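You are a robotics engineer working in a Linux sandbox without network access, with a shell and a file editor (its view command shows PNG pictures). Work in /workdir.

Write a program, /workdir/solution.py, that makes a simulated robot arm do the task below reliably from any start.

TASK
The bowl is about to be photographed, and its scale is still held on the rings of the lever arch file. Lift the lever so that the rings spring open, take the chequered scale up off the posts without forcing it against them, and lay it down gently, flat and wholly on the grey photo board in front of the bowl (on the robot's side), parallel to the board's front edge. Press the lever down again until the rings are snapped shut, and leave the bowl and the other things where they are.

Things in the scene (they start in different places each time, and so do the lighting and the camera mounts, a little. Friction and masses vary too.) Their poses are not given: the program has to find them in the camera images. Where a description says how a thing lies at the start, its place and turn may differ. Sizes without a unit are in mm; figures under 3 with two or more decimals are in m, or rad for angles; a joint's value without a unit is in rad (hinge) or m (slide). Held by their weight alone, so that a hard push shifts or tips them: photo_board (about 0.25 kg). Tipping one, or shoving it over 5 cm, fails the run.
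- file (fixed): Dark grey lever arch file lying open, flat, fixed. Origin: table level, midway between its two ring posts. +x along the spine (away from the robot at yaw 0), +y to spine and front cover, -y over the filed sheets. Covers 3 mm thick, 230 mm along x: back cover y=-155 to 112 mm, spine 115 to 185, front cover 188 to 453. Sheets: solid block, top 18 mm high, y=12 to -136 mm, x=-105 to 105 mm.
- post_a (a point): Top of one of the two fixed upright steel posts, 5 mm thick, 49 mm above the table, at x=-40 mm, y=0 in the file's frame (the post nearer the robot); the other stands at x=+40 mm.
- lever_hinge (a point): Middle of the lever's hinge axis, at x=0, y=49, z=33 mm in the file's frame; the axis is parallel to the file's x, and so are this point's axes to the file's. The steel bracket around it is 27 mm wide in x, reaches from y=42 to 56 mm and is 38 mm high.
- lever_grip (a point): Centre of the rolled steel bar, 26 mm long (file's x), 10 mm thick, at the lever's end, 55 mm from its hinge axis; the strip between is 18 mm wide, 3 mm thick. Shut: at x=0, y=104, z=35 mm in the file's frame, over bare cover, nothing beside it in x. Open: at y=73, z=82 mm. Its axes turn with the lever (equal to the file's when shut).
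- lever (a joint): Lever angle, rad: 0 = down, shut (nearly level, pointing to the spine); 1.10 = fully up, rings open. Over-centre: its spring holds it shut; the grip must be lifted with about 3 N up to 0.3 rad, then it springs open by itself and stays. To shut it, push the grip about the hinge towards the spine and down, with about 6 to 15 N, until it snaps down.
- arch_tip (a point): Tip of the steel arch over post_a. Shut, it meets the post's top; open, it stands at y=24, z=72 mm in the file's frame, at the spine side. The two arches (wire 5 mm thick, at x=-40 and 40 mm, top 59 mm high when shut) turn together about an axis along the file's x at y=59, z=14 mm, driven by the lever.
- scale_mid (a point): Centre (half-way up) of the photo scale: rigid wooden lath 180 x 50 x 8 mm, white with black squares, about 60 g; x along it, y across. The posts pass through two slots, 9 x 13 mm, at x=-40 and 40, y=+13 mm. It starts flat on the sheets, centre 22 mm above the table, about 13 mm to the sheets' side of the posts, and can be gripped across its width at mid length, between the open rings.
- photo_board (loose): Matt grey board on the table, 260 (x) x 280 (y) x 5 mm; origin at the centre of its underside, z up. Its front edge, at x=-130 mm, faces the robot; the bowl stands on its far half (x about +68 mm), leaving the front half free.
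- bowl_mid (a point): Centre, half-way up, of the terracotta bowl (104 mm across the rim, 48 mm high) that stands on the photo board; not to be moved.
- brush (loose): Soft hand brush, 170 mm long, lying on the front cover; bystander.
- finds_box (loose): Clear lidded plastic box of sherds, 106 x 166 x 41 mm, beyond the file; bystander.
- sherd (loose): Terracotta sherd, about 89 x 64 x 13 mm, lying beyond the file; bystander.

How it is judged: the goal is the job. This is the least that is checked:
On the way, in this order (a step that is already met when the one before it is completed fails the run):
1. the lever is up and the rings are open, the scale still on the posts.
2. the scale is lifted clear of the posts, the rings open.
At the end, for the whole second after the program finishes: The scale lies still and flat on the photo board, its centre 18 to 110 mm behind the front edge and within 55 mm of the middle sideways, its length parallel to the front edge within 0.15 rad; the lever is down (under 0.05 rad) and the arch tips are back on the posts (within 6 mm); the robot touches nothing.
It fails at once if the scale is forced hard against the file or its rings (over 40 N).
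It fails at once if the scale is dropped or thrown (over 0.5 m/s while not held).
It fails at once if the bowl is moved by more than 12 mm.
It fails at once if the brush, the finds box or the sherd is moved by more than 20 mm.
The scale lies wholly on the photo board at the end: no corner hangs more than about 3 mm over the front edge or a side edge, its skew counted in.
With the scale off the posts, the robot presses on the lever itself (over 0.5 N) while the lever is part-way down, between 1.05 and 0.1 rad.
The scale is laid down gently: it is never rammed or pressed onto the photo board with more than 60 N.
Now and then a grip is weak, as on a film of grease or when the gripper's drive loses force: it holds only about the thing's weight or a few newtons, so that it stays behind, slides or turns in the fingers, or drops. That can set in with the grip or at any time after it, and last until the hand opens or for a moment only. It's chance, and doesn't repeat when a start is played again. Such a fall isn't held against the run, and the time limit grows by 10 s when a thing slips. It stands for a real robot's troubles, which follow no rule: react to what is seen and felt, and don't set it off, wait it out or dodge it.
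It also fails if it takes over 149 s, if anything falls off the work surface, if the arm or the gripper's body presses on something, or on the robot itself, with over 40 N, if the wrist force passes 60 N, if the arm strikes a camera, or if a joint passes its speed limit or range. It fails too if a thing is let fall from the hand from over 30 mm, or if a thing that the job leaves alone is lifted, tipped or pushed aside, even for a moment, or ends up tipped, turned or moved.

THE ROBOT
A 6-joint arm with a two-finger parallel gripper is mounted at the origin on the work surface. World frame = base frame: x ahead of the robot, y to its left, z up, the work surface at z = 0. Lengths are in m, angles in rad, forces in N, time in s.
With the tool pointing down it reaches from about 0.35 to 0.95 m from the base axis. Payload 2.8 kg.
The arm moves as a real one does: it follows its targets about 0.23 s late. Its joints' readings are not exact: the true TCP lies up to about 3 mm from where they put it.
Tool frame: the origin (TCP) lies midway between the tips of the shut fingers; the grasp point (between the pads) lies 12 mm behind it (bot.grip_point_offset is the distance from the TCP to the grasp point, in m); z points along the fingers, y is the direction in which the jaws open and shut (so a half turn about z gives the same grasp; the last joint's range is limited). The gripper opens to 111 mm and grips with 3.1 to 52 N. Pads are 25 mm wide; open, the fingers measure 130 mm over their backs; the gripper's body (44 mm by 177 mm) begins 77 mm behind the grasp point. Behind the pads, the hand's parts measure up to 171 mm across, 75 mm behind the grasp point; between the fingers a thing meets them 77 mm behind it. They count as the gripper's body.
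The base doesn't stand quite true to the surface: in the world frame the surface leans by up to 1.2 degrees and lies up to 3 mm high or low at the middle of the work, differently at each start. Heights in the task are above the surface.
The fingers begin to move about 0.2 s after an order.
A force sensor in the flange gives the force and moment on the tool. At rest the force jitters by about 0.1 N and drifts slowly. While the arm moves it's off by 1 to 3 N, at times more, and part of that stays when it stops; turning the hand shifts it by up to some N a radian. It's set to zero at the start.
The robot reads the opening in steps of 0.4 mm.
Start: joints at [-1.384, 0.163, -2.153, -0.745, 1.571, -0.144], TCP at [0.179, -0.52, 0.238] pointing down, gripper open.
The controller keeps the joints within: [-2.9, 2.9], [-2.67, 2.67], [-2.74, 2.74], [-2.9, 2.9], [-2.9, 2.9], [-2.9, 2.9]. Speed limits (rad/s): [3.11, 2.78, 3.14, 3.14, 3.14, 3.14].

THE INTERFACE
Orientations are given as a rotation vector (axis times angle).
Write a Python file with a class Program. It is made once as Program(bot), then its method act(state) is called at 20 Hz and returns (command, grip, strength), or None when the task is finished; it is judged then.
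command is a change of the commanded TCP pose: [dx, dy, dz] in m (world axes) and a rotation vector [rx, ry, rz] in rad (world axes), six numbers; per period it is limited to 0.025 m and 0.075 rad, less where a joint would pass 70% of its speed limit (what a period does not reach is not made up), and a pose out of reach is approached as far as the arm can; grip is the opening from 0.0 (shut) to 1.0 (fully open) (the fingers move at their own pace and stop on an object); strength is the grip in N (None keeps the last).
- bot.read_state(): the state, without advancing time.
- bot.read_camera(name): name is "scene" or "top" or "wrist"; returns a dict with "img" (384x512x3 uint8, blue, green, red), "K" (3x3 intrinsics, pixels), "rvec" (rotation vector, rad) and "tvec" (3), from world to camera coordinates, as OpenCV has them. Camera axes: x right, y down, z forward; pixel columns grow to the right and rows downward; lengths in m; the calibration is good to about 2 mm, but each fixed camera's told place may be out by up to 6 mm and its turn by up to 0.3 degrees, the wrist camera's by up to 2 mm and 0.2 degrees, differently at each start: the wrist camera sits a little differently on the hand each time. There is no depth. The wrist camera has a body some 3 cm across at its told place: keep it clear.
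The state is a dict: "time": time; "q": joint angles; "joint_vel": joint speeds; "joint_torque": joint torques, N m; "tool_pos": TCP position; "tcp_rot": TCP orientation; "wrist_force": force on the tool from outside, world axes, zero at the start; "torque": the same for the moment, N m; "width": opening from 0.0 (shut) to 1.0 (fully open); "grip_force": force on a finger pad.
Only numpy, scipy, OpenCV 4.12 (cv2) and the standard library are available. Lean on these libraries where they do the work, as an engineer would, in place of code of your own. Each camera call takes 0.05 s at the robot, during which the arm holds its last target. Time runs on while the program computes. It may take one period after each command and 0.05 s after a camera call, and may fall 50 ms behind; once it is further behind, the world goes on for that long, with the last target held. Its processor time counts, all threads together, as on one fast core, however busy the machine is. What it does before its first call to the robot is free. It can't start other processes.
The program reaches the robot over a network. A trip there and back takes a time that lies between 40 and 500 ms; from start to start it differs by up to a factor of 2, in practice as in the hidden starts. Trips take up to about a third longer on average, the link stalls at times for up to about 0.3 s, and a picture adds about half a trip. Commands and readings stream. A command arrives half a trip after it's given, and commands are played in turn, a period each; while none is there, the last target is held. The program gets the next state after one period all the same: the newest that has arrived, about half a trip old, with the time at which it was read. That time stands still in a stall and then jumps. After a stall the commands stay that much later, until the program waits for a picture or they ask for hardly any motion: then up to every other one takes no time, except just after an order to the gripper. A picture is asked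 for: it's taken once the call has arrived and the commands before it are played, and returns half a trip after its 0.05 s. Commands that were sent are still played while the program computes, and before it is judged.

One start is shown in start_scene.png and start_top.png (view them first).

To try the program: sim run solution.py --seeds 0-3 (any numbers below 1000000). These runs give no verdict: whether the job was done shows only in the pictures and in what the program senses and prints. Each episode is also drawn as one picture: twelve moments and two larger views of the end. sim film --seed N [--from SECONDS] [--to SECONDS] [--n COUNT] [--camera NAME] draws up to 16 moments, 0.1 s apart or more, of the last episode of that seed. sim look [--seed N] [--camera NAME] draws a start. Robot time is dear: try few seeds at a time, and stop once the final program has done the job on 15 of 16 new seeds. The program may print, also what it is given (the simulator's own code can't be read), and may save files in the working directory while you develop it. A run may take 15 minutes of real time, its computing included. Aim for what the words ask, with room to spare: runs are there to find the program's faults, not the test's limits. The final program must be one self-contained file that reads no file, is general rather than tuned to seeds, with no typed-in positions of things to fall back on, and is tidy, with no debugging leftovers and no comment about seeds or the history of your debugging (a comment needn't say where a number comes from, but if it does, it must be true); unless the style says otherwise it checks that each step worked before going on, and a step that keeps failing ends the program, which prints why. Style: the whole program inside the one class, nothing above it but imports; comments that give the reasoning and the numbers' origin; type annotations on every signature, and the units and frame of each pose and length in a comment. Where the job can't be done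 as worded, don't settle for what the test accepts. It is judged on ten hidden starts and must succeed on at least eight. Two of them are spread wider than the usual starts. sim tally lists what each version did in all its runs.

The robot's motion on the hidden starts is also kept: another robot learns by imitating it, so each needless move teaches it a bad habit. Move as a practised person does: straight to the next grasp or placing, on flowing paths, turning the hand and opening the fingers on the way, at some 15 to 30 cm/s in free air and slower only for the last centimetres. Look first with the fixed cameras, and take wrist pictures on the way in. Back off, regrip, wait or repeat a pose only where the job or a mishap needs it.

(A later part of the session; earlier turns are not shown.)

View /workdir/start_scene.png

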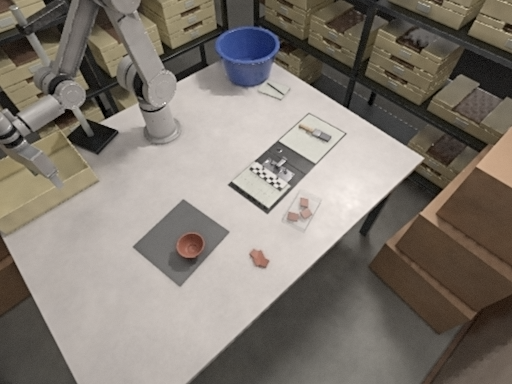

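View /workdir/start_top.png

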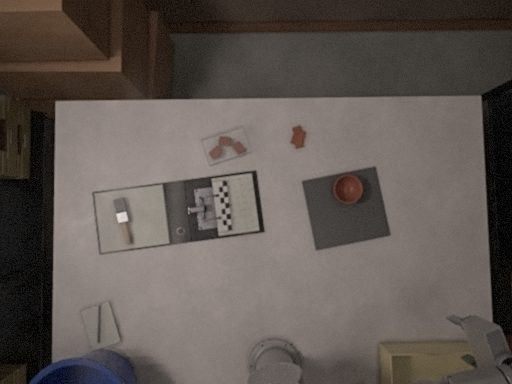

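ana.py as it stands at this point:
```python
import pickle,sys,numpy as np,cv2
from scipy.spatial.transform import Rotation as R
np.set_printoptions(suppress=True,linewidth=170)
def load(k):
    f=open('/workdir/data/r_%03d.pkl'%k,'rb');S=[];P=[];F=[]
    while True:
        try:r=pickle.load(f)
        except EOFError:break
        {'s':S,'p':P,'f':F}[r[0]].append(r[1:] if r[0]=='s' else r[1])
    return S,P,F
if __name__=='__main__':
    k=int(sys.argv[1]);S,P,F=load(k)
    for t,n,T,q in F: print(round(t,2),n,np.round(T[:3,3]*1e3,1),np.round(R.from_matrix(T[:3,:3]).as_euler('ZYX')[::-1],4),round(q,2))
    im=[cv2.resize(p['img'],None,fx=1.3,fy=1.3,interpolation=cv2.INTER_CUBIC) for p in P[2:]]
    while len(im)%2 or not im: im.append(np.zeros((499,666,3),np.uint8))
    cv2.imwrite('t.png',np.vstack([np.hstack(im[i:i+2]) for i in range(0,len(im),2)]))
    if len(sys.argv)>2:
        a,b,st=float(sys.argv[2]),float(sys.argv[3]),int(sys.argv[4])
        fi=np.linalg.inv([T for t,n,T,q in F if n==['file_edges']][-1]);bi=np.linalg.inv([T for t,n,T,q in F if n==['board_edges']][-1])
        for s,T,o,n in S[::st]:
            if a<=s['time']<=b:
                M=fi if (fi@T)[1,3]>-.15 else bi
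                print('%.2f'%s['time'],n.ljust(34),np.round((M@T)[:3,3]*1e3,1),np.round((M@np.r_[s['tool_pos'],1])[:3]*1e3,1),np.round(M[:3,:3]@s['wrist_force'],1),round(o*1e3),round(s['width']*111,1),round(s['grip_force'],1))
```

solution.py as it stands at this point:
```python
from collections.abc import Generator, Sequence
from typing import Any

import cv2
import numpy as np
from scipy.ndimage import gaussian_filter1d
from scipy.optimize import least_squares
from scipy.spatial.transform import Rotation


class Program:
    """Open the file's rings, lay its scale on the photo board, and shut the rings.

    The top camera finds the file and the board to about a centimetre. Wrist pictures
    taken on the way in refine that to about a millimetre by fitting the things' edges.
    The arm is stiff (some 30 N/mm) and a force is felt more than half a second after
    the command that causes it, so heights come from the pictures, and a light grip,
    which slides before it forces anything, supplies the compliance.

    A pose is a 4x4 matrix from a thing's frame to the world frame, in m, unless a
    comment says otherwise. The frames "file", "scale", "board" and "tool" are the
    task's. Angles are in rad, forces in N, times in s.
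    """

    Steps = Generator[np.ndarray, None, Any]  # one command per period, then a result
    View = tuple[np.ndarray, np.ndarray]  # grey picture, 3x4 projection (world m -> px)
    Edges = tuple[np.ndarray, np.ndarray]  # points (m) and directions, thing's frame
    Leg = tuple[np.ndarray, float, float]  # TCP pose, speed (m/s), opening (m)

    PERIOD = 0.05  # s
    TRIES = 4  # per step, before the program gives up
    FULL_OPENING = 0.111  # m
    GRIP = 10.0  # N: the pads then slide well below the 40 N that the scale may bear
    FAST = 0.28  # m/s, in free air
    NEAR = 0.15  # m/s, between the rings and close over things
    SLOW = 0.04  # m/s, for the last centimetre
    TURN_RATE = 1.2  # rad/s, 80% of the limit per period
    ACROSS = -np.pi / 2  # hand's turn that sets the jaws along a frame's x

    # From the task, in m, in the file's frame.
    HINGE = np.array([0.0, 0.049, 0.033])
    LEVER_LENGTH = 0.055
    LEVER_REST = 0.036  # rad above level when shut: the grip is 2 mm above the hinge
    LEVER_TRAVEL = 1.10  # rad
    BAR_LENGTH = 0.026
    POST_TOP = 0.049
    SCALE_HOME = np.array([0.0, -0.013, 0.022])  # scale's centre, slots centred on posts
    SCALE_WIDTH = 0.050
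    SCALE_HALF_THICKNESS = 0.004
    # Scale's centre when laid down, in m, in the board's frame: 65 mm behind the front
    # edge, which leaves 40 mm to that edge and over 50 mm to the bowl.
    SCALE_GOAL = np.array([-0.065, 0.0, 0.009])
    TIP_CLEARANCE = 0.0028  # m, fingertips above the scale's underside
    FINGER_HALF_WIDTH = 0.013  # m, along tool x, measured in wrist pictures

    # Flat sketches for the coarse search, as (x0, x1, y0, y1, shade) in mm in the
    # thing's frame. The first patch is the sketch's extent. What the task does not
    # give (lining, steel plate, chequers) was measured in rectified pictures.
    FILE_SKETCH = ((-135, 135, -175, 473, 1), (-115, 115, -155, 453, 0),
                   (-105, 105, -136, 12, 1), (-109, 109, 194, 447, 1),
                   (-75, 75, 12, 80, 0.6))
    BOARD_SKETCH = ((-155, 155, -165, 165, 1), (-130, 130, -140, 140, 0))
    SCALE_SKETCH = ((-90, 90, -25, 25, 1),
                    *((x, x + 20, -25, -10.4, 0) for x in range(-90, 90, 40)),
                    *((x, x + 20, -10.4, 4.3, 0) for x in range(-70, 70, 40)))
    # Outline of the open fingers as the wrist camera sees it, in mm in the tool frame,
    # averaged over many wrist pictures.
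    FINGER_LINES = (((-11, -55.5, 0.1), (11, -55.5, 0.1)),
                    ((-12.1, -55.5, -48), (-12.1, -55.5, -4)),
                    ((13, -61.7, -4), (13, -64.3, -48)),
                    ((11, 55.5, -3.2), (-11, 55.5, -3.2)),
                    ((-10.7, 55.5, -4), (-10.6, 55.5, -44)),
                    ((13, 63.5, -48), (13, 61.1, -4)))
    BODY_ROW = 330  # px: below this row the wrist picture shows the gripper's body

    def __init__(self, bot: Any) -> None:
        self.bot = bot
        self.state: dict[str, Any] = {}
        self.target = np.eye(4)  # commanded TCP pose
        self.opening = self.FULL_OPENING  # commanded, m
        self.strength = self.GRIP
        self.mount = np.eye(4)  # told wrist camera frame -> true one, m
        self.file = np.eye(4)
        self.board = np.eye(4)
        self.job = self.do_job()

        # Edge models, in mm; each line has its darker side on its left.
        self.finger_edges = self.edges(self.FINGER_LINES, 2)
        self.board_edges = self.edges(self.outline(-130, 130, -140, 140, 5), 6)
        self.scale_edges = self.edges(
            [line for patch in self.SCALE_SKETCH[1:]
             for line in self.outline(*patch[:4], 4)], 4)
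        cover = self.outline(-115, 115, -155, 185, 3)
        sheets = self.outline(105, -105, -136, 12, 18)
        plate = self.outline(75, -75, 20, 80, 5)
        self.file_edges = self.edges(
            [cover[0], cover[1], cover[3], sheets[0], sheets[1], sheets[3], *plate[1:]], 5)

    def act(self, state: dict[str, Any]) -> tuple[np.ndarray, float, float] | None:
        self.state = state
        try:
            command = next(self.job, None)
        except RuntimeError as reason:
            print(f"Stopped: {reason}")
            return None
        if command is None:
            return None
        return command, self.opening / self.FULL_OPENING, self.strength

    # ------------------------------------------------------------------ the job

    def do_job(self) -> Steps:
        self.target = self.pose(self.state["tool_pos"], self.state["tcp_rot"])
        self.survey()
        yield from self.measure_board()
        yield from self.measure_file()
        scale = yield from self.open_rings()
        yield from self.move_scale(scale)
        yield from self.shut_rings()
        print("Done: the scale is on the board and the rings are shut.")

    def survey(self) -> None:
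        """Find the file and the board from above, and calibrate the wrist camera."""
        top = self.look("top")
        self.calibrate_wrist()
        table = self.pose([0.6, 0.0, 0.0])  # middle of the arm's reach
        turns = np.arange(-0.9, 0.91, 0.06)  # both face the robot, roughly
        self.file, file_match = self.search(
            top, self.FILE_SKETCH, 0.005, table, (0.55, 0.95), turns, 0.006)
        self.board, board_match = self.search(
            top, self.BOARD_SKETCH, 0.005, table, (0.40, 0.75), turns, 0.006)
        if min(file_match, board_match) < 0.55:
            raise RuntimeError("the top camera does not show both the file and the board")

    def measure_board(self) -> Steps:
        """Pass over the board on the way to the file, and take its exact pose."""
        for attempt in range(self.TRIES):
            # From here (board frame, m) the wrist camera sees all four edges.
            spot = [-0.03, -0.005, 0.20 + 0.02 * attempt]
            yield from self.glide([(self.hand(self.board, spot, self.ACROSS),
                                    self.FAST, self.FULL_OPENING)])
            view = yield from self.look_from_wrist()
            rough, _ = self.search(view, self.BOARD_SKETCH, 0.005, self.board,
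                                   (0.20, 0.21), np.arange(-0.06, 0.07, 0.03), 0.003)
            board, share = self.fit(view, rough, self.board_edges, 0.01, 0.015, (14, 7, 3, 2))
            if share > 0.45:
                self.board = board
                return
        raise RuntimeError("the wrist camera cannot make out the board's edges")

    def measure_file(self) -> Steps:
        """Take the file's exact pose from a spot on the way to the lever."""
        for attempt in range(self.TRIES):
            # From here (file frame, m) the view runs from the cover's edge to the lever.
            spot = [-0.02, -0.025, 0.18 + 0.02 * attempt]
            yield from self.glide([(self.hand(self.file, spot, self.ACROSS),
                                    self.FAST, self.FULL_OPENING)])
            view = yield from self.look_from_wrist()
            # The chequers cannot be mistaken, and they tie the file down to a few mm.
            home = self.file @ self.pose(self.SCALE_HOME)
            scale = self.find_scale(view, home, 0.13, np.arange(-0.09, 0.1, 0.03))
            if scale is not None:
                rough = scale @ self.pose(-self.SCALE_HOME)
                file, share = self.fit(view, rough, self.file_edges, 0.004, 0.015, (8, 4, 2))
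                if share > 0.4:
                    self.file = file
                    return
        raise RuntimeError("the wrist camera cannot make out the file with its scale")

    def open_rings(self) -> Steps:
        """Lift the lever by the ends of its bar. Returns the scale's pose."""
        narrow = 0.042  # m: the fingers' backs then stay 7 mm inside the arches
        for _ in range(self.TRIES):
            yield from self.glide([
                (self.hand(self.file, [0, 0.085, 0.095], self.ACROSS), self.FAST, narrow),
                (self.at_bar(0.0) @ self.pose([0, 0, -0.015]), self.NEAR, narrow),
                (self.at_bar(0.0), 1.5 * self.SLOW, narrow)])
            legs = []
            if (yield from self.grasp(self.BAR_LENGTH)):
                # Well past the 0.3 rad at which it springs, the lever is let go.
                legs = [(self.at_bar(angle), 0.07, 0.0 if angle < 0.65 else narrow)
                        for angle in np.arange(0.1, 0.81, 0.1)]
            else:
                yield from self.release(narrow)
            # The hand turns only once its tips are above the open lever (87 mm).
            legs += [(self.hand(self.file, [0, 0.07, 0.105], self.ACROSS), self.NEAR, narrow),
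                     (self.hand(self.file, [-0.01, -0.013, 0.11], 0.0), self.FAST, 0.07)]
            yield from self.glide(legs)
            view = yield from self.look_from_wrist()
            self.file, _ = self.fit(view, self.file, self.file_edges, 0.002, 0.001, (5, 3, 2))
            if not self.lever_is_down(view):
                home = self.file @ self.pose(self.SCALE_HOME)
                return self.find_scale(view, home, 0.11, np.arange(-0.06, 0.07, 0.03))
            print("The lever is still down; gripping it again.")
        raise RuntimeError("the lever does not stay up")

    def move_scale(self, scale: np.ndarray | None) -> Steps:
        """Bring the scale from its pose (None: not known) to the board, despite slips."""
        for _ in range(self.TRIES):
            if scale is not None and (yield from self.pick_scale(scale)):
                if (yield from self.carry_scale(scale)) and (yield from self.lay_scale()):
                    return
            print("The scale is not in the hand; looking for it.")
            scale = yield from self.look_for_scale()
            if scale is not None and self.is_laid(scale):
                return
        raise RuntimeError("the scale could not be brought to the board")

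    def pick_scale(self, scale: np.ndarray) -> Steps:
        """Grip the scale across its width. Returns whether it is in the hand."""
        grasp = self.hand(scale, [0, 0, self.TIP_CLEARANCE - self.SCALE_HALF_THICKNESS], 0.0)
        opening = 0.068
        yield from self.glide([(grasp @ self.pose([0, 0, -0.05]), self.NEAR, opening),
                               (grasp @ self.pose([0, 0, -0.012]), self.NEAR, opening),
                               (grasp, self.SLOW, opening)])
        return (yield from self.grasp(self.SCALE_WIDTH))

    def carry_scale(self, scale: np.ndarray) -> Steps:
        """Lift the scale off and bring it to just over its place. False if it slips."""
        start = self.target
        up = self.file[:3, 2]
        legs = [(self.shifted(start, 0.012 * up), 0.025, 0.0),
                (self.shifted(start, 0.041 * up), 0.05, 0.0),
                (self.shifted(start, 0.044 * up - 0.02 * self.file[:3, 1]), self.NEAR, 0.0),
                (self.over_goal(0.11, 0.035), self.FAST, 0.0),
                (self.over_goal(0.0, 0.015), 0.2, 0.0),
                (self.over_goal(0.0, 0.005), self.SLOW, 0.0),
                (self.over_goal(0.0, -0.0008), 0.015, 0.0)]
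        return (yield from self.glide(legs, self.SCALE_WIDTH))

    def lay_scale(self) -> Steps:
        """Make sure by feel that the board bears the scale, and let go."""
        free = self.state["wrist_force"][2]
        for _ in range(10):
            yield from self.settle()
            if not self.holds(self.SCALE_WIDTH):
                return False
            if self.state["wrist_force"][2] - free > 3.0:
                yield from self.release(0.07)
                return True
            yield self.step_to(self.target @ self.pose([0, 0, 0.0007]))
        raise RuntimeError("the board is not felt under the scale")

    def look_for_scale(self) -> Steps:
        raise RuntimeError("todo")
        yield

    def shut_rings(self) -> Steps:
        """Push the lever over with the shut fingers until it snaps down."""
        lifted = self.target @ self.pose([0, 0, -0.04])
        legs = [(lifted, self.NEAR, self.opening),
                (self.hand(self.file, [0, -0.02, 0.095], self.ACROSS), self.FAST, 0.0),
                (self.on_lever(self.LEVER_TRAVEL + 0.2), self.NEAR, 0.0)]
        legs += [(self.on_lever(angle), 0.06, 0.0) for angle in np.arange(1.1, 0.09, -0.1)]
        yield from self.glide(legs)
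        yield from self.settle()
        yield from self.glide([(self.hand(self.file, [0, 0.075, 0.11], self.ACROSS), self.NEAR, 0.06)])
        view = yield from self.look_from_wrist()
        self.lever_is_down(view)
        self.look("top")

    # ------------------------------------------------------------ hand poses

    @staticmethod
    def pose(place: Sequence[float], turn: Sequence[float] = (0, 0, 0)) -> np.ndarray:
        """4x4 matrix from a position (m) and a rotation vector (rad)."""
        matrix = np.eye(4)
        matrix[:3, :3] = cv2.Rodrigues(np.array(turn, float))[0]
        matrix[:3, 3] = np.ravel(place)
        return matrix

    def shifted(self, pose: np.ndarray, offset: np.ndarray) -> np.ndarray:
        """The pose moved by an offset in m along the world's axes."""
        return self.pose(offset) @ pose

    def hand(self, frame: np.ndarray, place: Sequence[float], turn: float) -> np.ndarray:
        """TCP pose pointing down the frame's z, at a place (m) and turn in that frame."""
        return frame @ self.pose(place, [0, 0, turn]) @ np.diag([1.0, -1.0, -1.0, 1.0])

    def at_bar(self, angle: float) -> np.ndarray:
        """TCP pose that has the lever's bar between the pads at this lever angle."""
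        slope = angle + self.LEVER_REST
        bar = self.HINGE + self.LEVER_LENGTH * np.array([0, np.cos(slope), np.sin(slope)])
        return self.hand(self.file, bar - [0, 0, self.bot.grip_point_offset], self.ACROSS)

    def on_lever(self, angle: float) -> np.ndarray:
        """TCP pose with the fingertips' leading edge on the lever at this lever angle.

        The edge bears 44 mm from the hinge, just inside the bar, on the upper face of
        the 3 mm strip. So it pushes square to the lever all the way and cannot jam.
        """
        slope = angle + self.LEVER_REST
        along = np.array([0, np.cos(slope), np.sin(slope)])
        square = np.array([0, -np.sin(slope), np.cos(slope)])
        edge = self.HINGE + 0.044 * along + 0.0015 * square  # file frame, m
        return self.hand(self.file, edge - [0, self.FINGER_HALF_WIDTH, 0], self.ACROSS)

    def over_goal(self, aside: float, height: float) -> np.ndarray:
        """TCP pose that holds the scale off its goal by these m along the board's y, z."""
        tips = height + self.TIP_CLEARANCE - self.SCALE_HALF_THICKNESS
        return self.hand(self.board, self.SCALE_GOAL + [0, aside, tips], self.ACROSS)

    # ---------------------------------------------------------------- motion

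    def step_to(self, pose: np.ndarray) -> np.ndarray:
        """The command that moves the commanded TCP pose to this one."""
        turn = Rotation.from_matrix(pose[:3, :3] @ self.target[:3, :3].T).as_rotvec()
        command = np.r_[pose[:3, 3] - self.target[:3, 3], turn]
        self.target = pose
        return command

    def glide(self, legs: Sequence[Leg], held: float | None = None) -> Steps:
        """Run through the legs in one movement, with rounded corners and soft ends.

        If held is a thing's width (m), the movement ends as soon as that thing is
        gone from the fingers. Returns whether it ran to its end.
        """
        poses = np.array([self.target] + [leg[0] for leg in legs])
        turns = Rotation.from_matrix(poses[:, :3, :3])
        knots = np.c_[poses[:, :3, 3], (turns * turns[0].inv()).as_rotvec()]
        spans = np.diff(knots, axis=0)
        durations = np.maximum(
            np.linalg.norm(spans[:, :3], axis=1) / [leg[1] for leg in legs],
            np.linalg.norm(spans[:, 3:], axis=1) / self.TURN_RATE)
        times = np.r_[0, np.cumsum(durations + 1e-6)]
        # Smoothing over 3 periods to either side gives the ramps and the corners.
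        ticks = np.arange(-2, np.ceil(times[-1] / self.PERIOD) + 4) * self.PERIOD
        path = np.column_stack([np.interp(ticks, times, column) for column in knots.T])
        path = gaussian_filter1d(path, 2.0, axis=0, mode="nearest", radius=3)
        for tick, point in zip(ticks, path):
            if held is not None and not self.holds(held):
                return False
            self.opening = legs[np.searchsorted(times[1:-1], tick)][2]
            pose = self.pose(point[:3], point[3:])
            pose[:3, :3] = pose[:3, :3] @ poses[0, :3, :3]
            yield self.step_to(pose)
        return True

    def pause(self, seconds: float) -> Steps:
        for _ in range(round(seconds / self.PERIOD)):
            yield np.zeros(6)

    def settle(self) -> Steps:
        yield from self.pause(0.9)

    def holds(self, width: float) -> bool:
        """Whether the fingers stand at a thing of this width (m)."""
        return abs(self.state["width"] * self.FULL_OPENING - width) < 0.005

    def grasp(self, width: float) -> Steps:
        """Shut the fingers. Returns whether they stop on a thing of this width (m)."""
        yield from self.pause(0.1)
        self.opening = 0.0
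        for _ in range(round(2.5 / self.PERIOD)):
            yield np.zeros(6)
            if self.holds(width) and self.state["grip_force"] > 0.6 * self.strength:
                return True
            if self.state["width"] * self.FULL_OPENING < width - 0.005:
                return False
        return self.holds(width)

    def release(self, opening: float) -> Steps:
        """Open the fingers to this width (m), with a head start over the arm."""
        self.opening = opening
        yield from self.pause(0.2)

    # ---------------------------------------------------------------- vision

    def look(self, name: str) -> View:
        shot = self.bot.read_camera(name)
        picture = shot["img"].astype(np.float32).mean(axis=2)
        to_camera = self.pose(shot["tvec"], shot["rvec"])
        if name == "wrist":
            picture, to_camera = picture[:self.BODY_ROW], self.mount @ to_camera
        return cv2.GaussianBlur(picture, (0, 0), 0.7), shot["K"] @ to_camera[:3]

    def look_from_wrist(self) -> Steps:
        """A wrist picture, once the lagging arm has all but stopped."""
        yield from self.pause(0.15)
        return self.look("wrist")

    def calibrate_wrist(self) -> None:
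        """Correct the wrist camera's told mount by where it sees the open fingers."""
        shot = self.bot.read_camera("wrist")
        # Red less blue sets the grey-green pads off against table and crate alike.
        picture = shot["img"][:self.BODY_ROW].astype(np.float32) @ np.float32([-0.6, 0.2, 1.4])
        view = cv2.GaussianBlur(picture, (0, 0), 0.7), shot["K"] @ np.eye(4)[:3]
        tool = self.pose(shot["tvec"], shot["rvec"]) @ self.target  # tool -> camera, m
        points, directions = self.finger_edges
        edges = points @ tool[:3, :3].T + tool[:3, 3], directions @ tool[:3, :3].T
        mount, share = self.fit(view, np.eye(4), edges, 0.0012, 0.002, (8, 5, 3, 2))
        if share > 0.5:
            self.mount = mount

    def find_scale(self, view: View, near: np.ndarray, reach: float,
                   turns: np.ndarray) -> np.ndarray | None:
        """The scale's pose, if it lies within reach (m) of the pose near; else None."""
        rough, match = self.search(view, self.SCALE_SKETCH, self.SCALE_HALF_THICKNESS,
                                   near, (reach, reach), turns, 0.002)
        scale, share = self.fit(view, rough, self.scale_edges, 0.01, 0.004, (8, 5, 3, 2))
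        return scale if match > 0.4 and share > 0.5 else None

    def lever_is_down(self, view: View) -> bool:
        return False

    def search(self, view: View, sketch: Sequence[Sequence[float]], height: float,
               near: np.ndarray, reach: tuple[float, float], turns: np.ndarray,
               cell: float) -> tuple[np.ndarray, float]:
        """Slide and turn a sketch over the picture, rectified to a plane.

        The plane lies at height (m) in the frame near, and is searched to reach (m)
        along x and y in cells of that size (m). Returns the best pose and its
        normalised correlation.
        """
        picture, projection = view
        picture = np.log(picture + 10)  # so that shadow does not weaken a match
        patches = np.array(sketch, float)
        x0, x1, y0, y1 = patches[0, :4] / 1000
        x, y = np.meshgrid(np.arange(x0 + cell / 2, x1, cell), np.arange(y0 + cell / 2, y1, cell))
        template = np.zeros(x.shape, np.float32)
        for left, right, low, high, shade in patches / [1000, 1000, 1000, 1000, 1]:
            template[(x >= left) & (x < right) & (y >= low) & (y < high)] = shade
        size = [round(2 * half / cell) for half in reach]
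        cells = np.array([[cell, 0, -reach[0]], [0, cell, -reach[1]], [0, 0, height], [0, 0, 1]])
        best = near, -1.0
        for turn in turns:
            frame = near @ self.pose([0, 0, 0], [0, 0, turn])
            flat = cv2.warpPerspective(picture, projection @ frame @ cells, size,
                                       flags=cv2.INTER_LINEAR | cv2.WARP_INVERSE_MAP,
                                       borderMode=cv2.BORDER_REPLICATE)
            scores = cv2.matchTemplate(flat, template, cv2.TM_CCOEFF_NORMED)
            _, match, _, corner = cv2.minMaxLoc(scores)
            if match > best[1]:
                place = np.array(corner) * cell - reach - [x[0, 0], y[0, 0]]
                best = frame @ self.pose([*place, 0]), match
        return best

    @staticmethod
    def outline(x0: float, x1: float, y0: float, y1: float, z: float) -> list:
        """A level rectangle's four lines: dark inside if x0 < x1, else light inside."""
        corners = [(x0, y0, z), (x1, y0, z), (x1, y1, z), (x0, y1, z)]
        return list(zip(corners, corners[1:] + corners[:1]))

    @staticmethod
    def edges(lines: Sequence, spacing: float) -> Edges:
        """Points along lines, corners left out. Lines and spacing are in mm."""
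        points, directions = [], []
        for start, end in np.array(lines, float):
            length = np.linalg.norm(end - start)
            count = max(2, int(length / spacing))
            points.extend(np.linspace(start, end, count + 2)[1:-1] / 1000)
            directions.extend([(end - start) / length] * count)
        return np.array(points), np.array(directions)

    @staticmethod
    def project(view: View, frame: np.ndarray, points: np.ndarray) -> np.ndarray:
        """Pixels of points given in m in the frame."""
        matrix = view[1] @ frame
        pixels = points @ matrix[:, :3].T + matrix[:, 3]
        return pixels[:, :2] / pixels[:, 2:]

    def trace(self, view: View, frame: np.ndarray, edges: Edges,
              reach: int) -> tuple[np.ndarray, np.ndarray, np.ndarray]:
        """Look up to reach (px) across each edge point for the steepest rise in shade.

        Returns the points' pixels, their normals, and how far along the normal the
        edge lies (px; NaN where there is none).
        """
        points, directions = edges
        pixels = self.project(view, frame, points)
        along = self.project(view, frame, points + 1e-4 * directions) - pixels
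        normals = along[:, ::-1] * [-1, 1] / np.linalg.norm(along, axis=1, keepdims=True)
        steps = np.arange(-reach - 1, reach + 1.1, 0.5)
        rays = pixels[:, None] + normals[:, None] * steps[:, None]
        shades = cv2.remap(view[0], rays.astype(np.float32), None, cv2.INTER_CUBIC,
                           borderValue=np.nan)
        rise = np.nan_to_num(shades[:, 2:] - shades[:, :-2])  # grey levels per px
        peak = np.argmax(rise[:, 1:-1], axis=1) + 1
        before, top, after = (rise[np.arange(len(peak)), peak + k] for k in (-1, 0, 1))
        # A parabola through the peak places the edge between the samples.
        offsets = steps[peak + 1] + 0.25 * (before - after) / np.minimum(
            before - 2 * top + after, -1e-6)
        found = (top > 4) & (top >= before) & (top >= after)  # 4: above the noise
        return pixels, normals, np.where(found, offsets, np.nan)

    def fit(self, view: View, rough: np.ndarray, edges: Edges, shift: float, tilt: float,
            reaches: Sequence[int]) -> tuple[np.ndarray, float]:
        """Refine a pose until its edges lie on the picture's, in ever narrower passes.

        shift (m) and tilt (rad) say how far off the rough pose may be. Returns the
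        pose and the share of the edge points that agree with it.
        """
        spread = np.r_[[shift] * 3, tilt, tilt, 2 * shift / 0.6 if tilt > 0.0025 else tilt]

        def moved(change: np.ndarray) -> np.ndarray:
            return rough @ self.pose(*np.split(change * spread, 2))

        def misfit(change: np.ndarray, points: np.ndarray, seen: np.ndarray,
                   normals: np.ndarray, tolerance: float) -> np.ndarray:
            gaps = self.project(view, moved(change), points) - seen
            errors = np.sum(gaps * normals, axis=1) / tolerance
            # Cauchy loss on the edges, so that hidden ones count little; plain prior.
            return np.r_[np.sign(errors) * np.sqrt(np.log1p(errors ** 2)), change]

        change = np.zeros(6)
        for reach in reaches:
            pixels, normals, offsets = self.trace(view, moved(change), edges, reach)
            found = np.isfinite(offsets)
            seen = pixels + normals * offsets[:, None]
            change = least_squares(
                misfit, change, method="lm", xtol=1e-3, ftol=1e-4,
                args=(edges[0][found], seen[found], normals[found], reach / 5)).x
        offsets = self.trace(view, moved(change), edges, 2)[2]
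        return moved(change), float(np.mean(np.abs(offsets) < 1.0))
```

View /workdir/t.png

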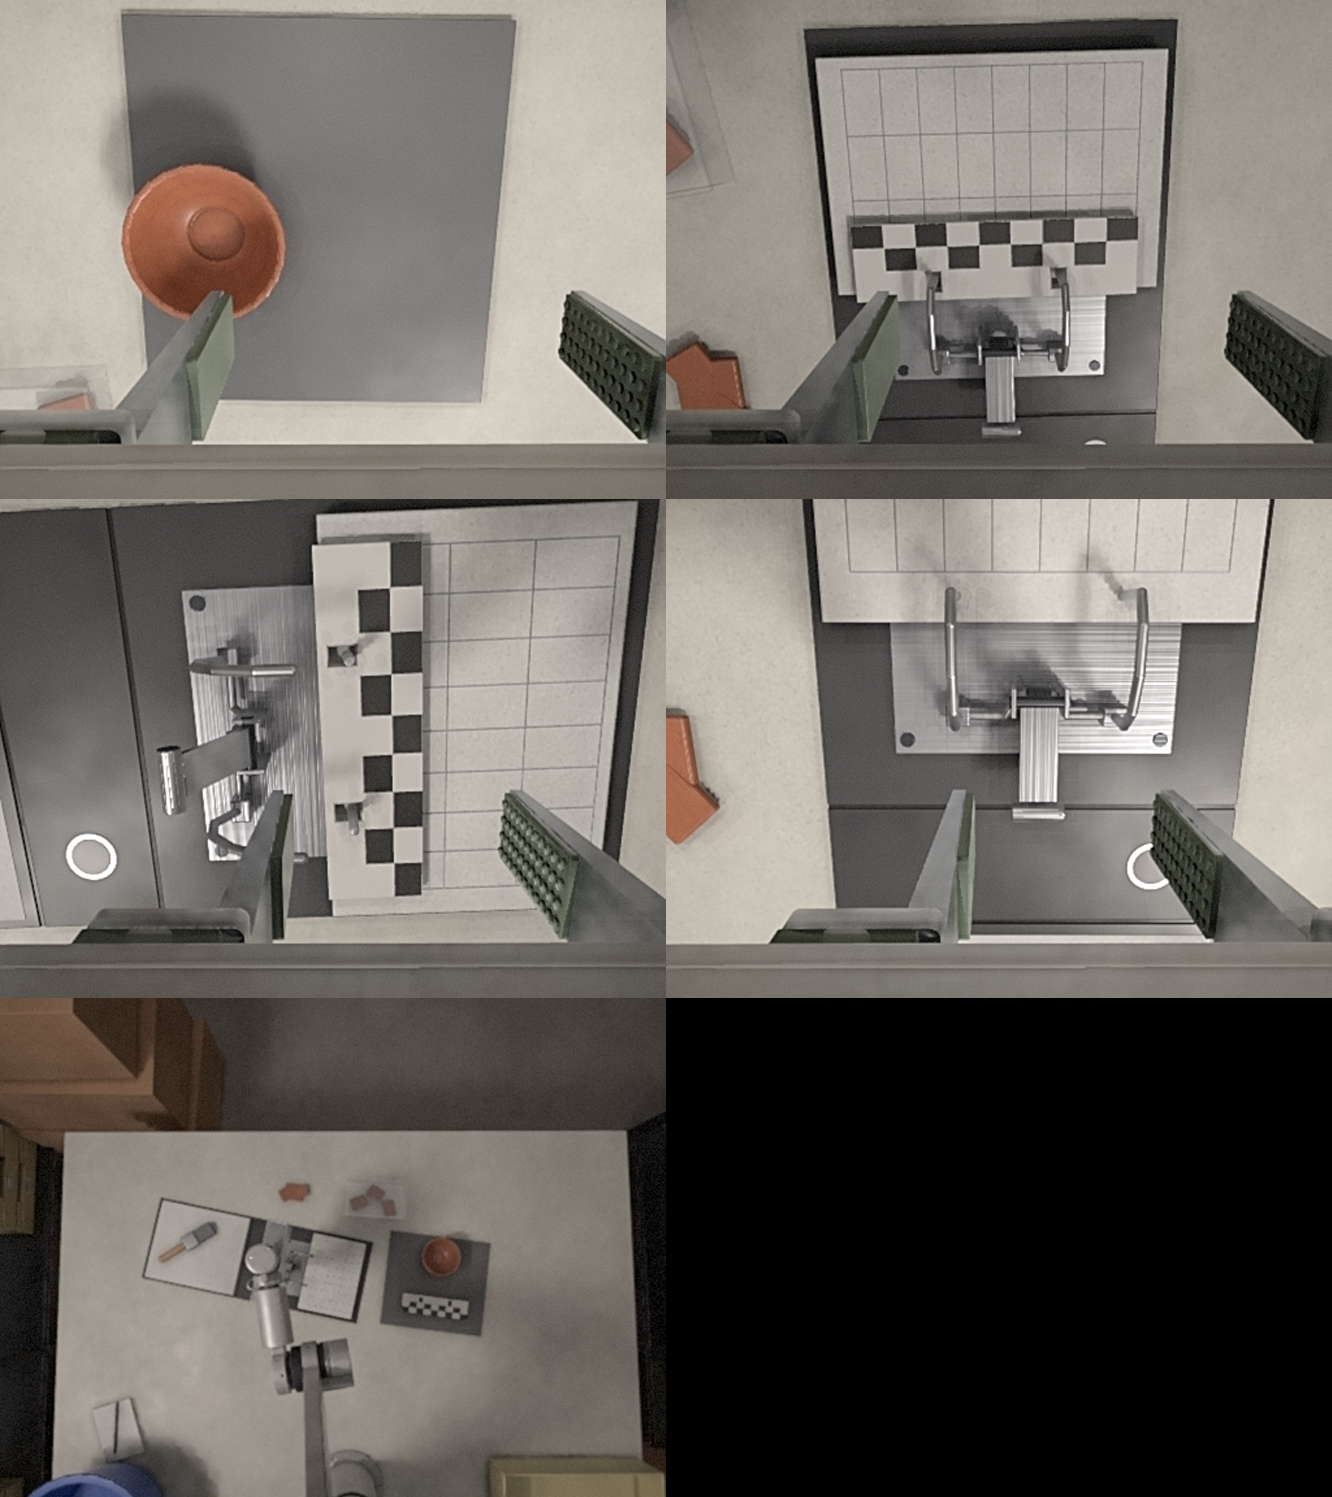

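```bash
cd /workdir; cat > off.py <<'E'
from ana import *
from solution import Program
class Bot:
    grip_point_offset=.0115
    def read_camera(s,n): return s.c
bot=Bot();p=Program(bot)
def V(c): bot.c=c;p.mount=c['mount'];return p.look(c['name'])
def fm(T): return '%s %s'%(np.round(T[:3,3]*1e3,1),np.round(R.from_matrix(T[:3,:3]).as_euler('ZYX')[::-1]*1e3,1))
def resid(v,T,lines):
    o=[]
    for l in lines:
        d=p.trace(v,T,p.edges([l],3),4)[2]; o.append('%.1f(%d%%)'%(np.nanmedian(d) if np.isfinite(d).any() else np.nan,100*np.isfinite(d).mean()))
    return ' '.join(o)
E
cat > o1.py <<'E'
from off import *
S,P,F=load(0)
g=lambda n:[T for t,k,T,q in F if k==[n]]
v=V(P[2]);B=g('board_edges')[0];print(resid(v,B,p.outline(-130,130,-140,140,5)))
px,n,d=p.trace(v,B,p.board_edges,7);print(np.round(d,1))
o=cv2.resize(P[2]['img'],None,fx=3,fy=3,interpolation=cv2.INTER_CUBIC)
for u in px: cv2.circle(o,tuple(np.round(u*3+1).astype(int)),1,(0,0,255))
cv2.imwrite('t.png',o[:1000,200:1300])
Fi=g('file_edges')[0]
for k in (3,4,5):
    v=V(P[k]);print(resid(v,Fi,p.outline(-115,115,-155,185,3)),'|',resid(v,Fi,p.outline(105,-105,-136,12,18)),'|',resid(v,Fi,p.outline(75,-75,20,80,5)))
E
python3 o1.py
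```

View /workdir/t.png

```text
-0.0(100%) -0.7(88%) 0.1(80%) -0.1(100%)
[ 1.4  1.3  1.2  1.1  0.9  0.7  0.6  0.6  0.5  0.4  0.6  0.8  0.5  0.2  0.2  0.3  0.2 -0.1 -0.1  0.2 -0.8 -1.1 -1.4 -0.9 -0.3 -0.5 -0.5 -0.5 -0.5 -0.5 -3.8 -3.8 -3.9
 -4.  -4.1  0.3 -4.4  0.2  0.  -0.1 -0.1 -0.4 -0.4  0.1  0.3  0.1 -0.  -0.  -0.2 -0.2 -0.4 -0.3 -0.6 -0.6 -0.7 -0.8 -1.  -1.  -1.2 -1.3 -1.3 -1.3 -1.5 -0.   3.8  6.4
  1.9  4.1  4.5  4.6  3.6  nan  6.2  3.6  0.  -2.5 -2.3 -2.4 -2.5 -2.8 -2.7 -2.7 -2.9 -2.7 -3.2 -2.6  2.3  nan  nan  nan  0.9  nan  nan  nan  nan  nan  nan  nan  0.3
  0.2  0.2  0.1  0.1  0.2  0.2  0.4  0.3  0.2  0.2  0.2  0.2  0.1  0.1  0.  -0.  -0.1 -0.1 -0.1  0.   0.   0.   0.2  0.2  0.1  0.1 -0.1  0.  -0.1 -0.1 -0.2 -0.2 -0.2
 -0.1 -0.1 -0.3 -0.1 -0.3 -0.1 -0.3 -0.2  0.  -0.2 -0.1 -0.3  0.  -0.3 -0.1 -0.4 -0.1 -0.1 -0.1  0.1 -0.2 -0.  -0.3 -0.1  0.  -0.1  0.1 -0.3 -0.   0.1 -0.1  0.1 -0.1
 -0.   0.1 -0.1  0.1  0.2 -0.   0.1  0.3  0.   0.2  0.3 -0.   0.1]
0.1(100%) -0.1(65%) nan(0%) -0.1(83%) | 0.0(100%) -0.1(100%) -0.0(27%) -0.0(100%) | 2.9(36%) 0.3(100%) -1.5(88%) 0.7(40%)
0.5(86%) -0.4(38%) 3.5(51%) 1.2(70%) | -0.3(85%) 0.4(83%) -3.0(90%) 0.4(100%) | -1.5(92%) 0.5(55%) -1.9(86%) 1.2(100%)
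nan(0%) -0.7(66%) 3.7(63%) 0.2(61%) | nan(0%) -0.6(36%) -0.8(97%) 0.7(36%) | -0.8(72%) 0.2(100%) -2.7(88%) 1.3(100%)
```

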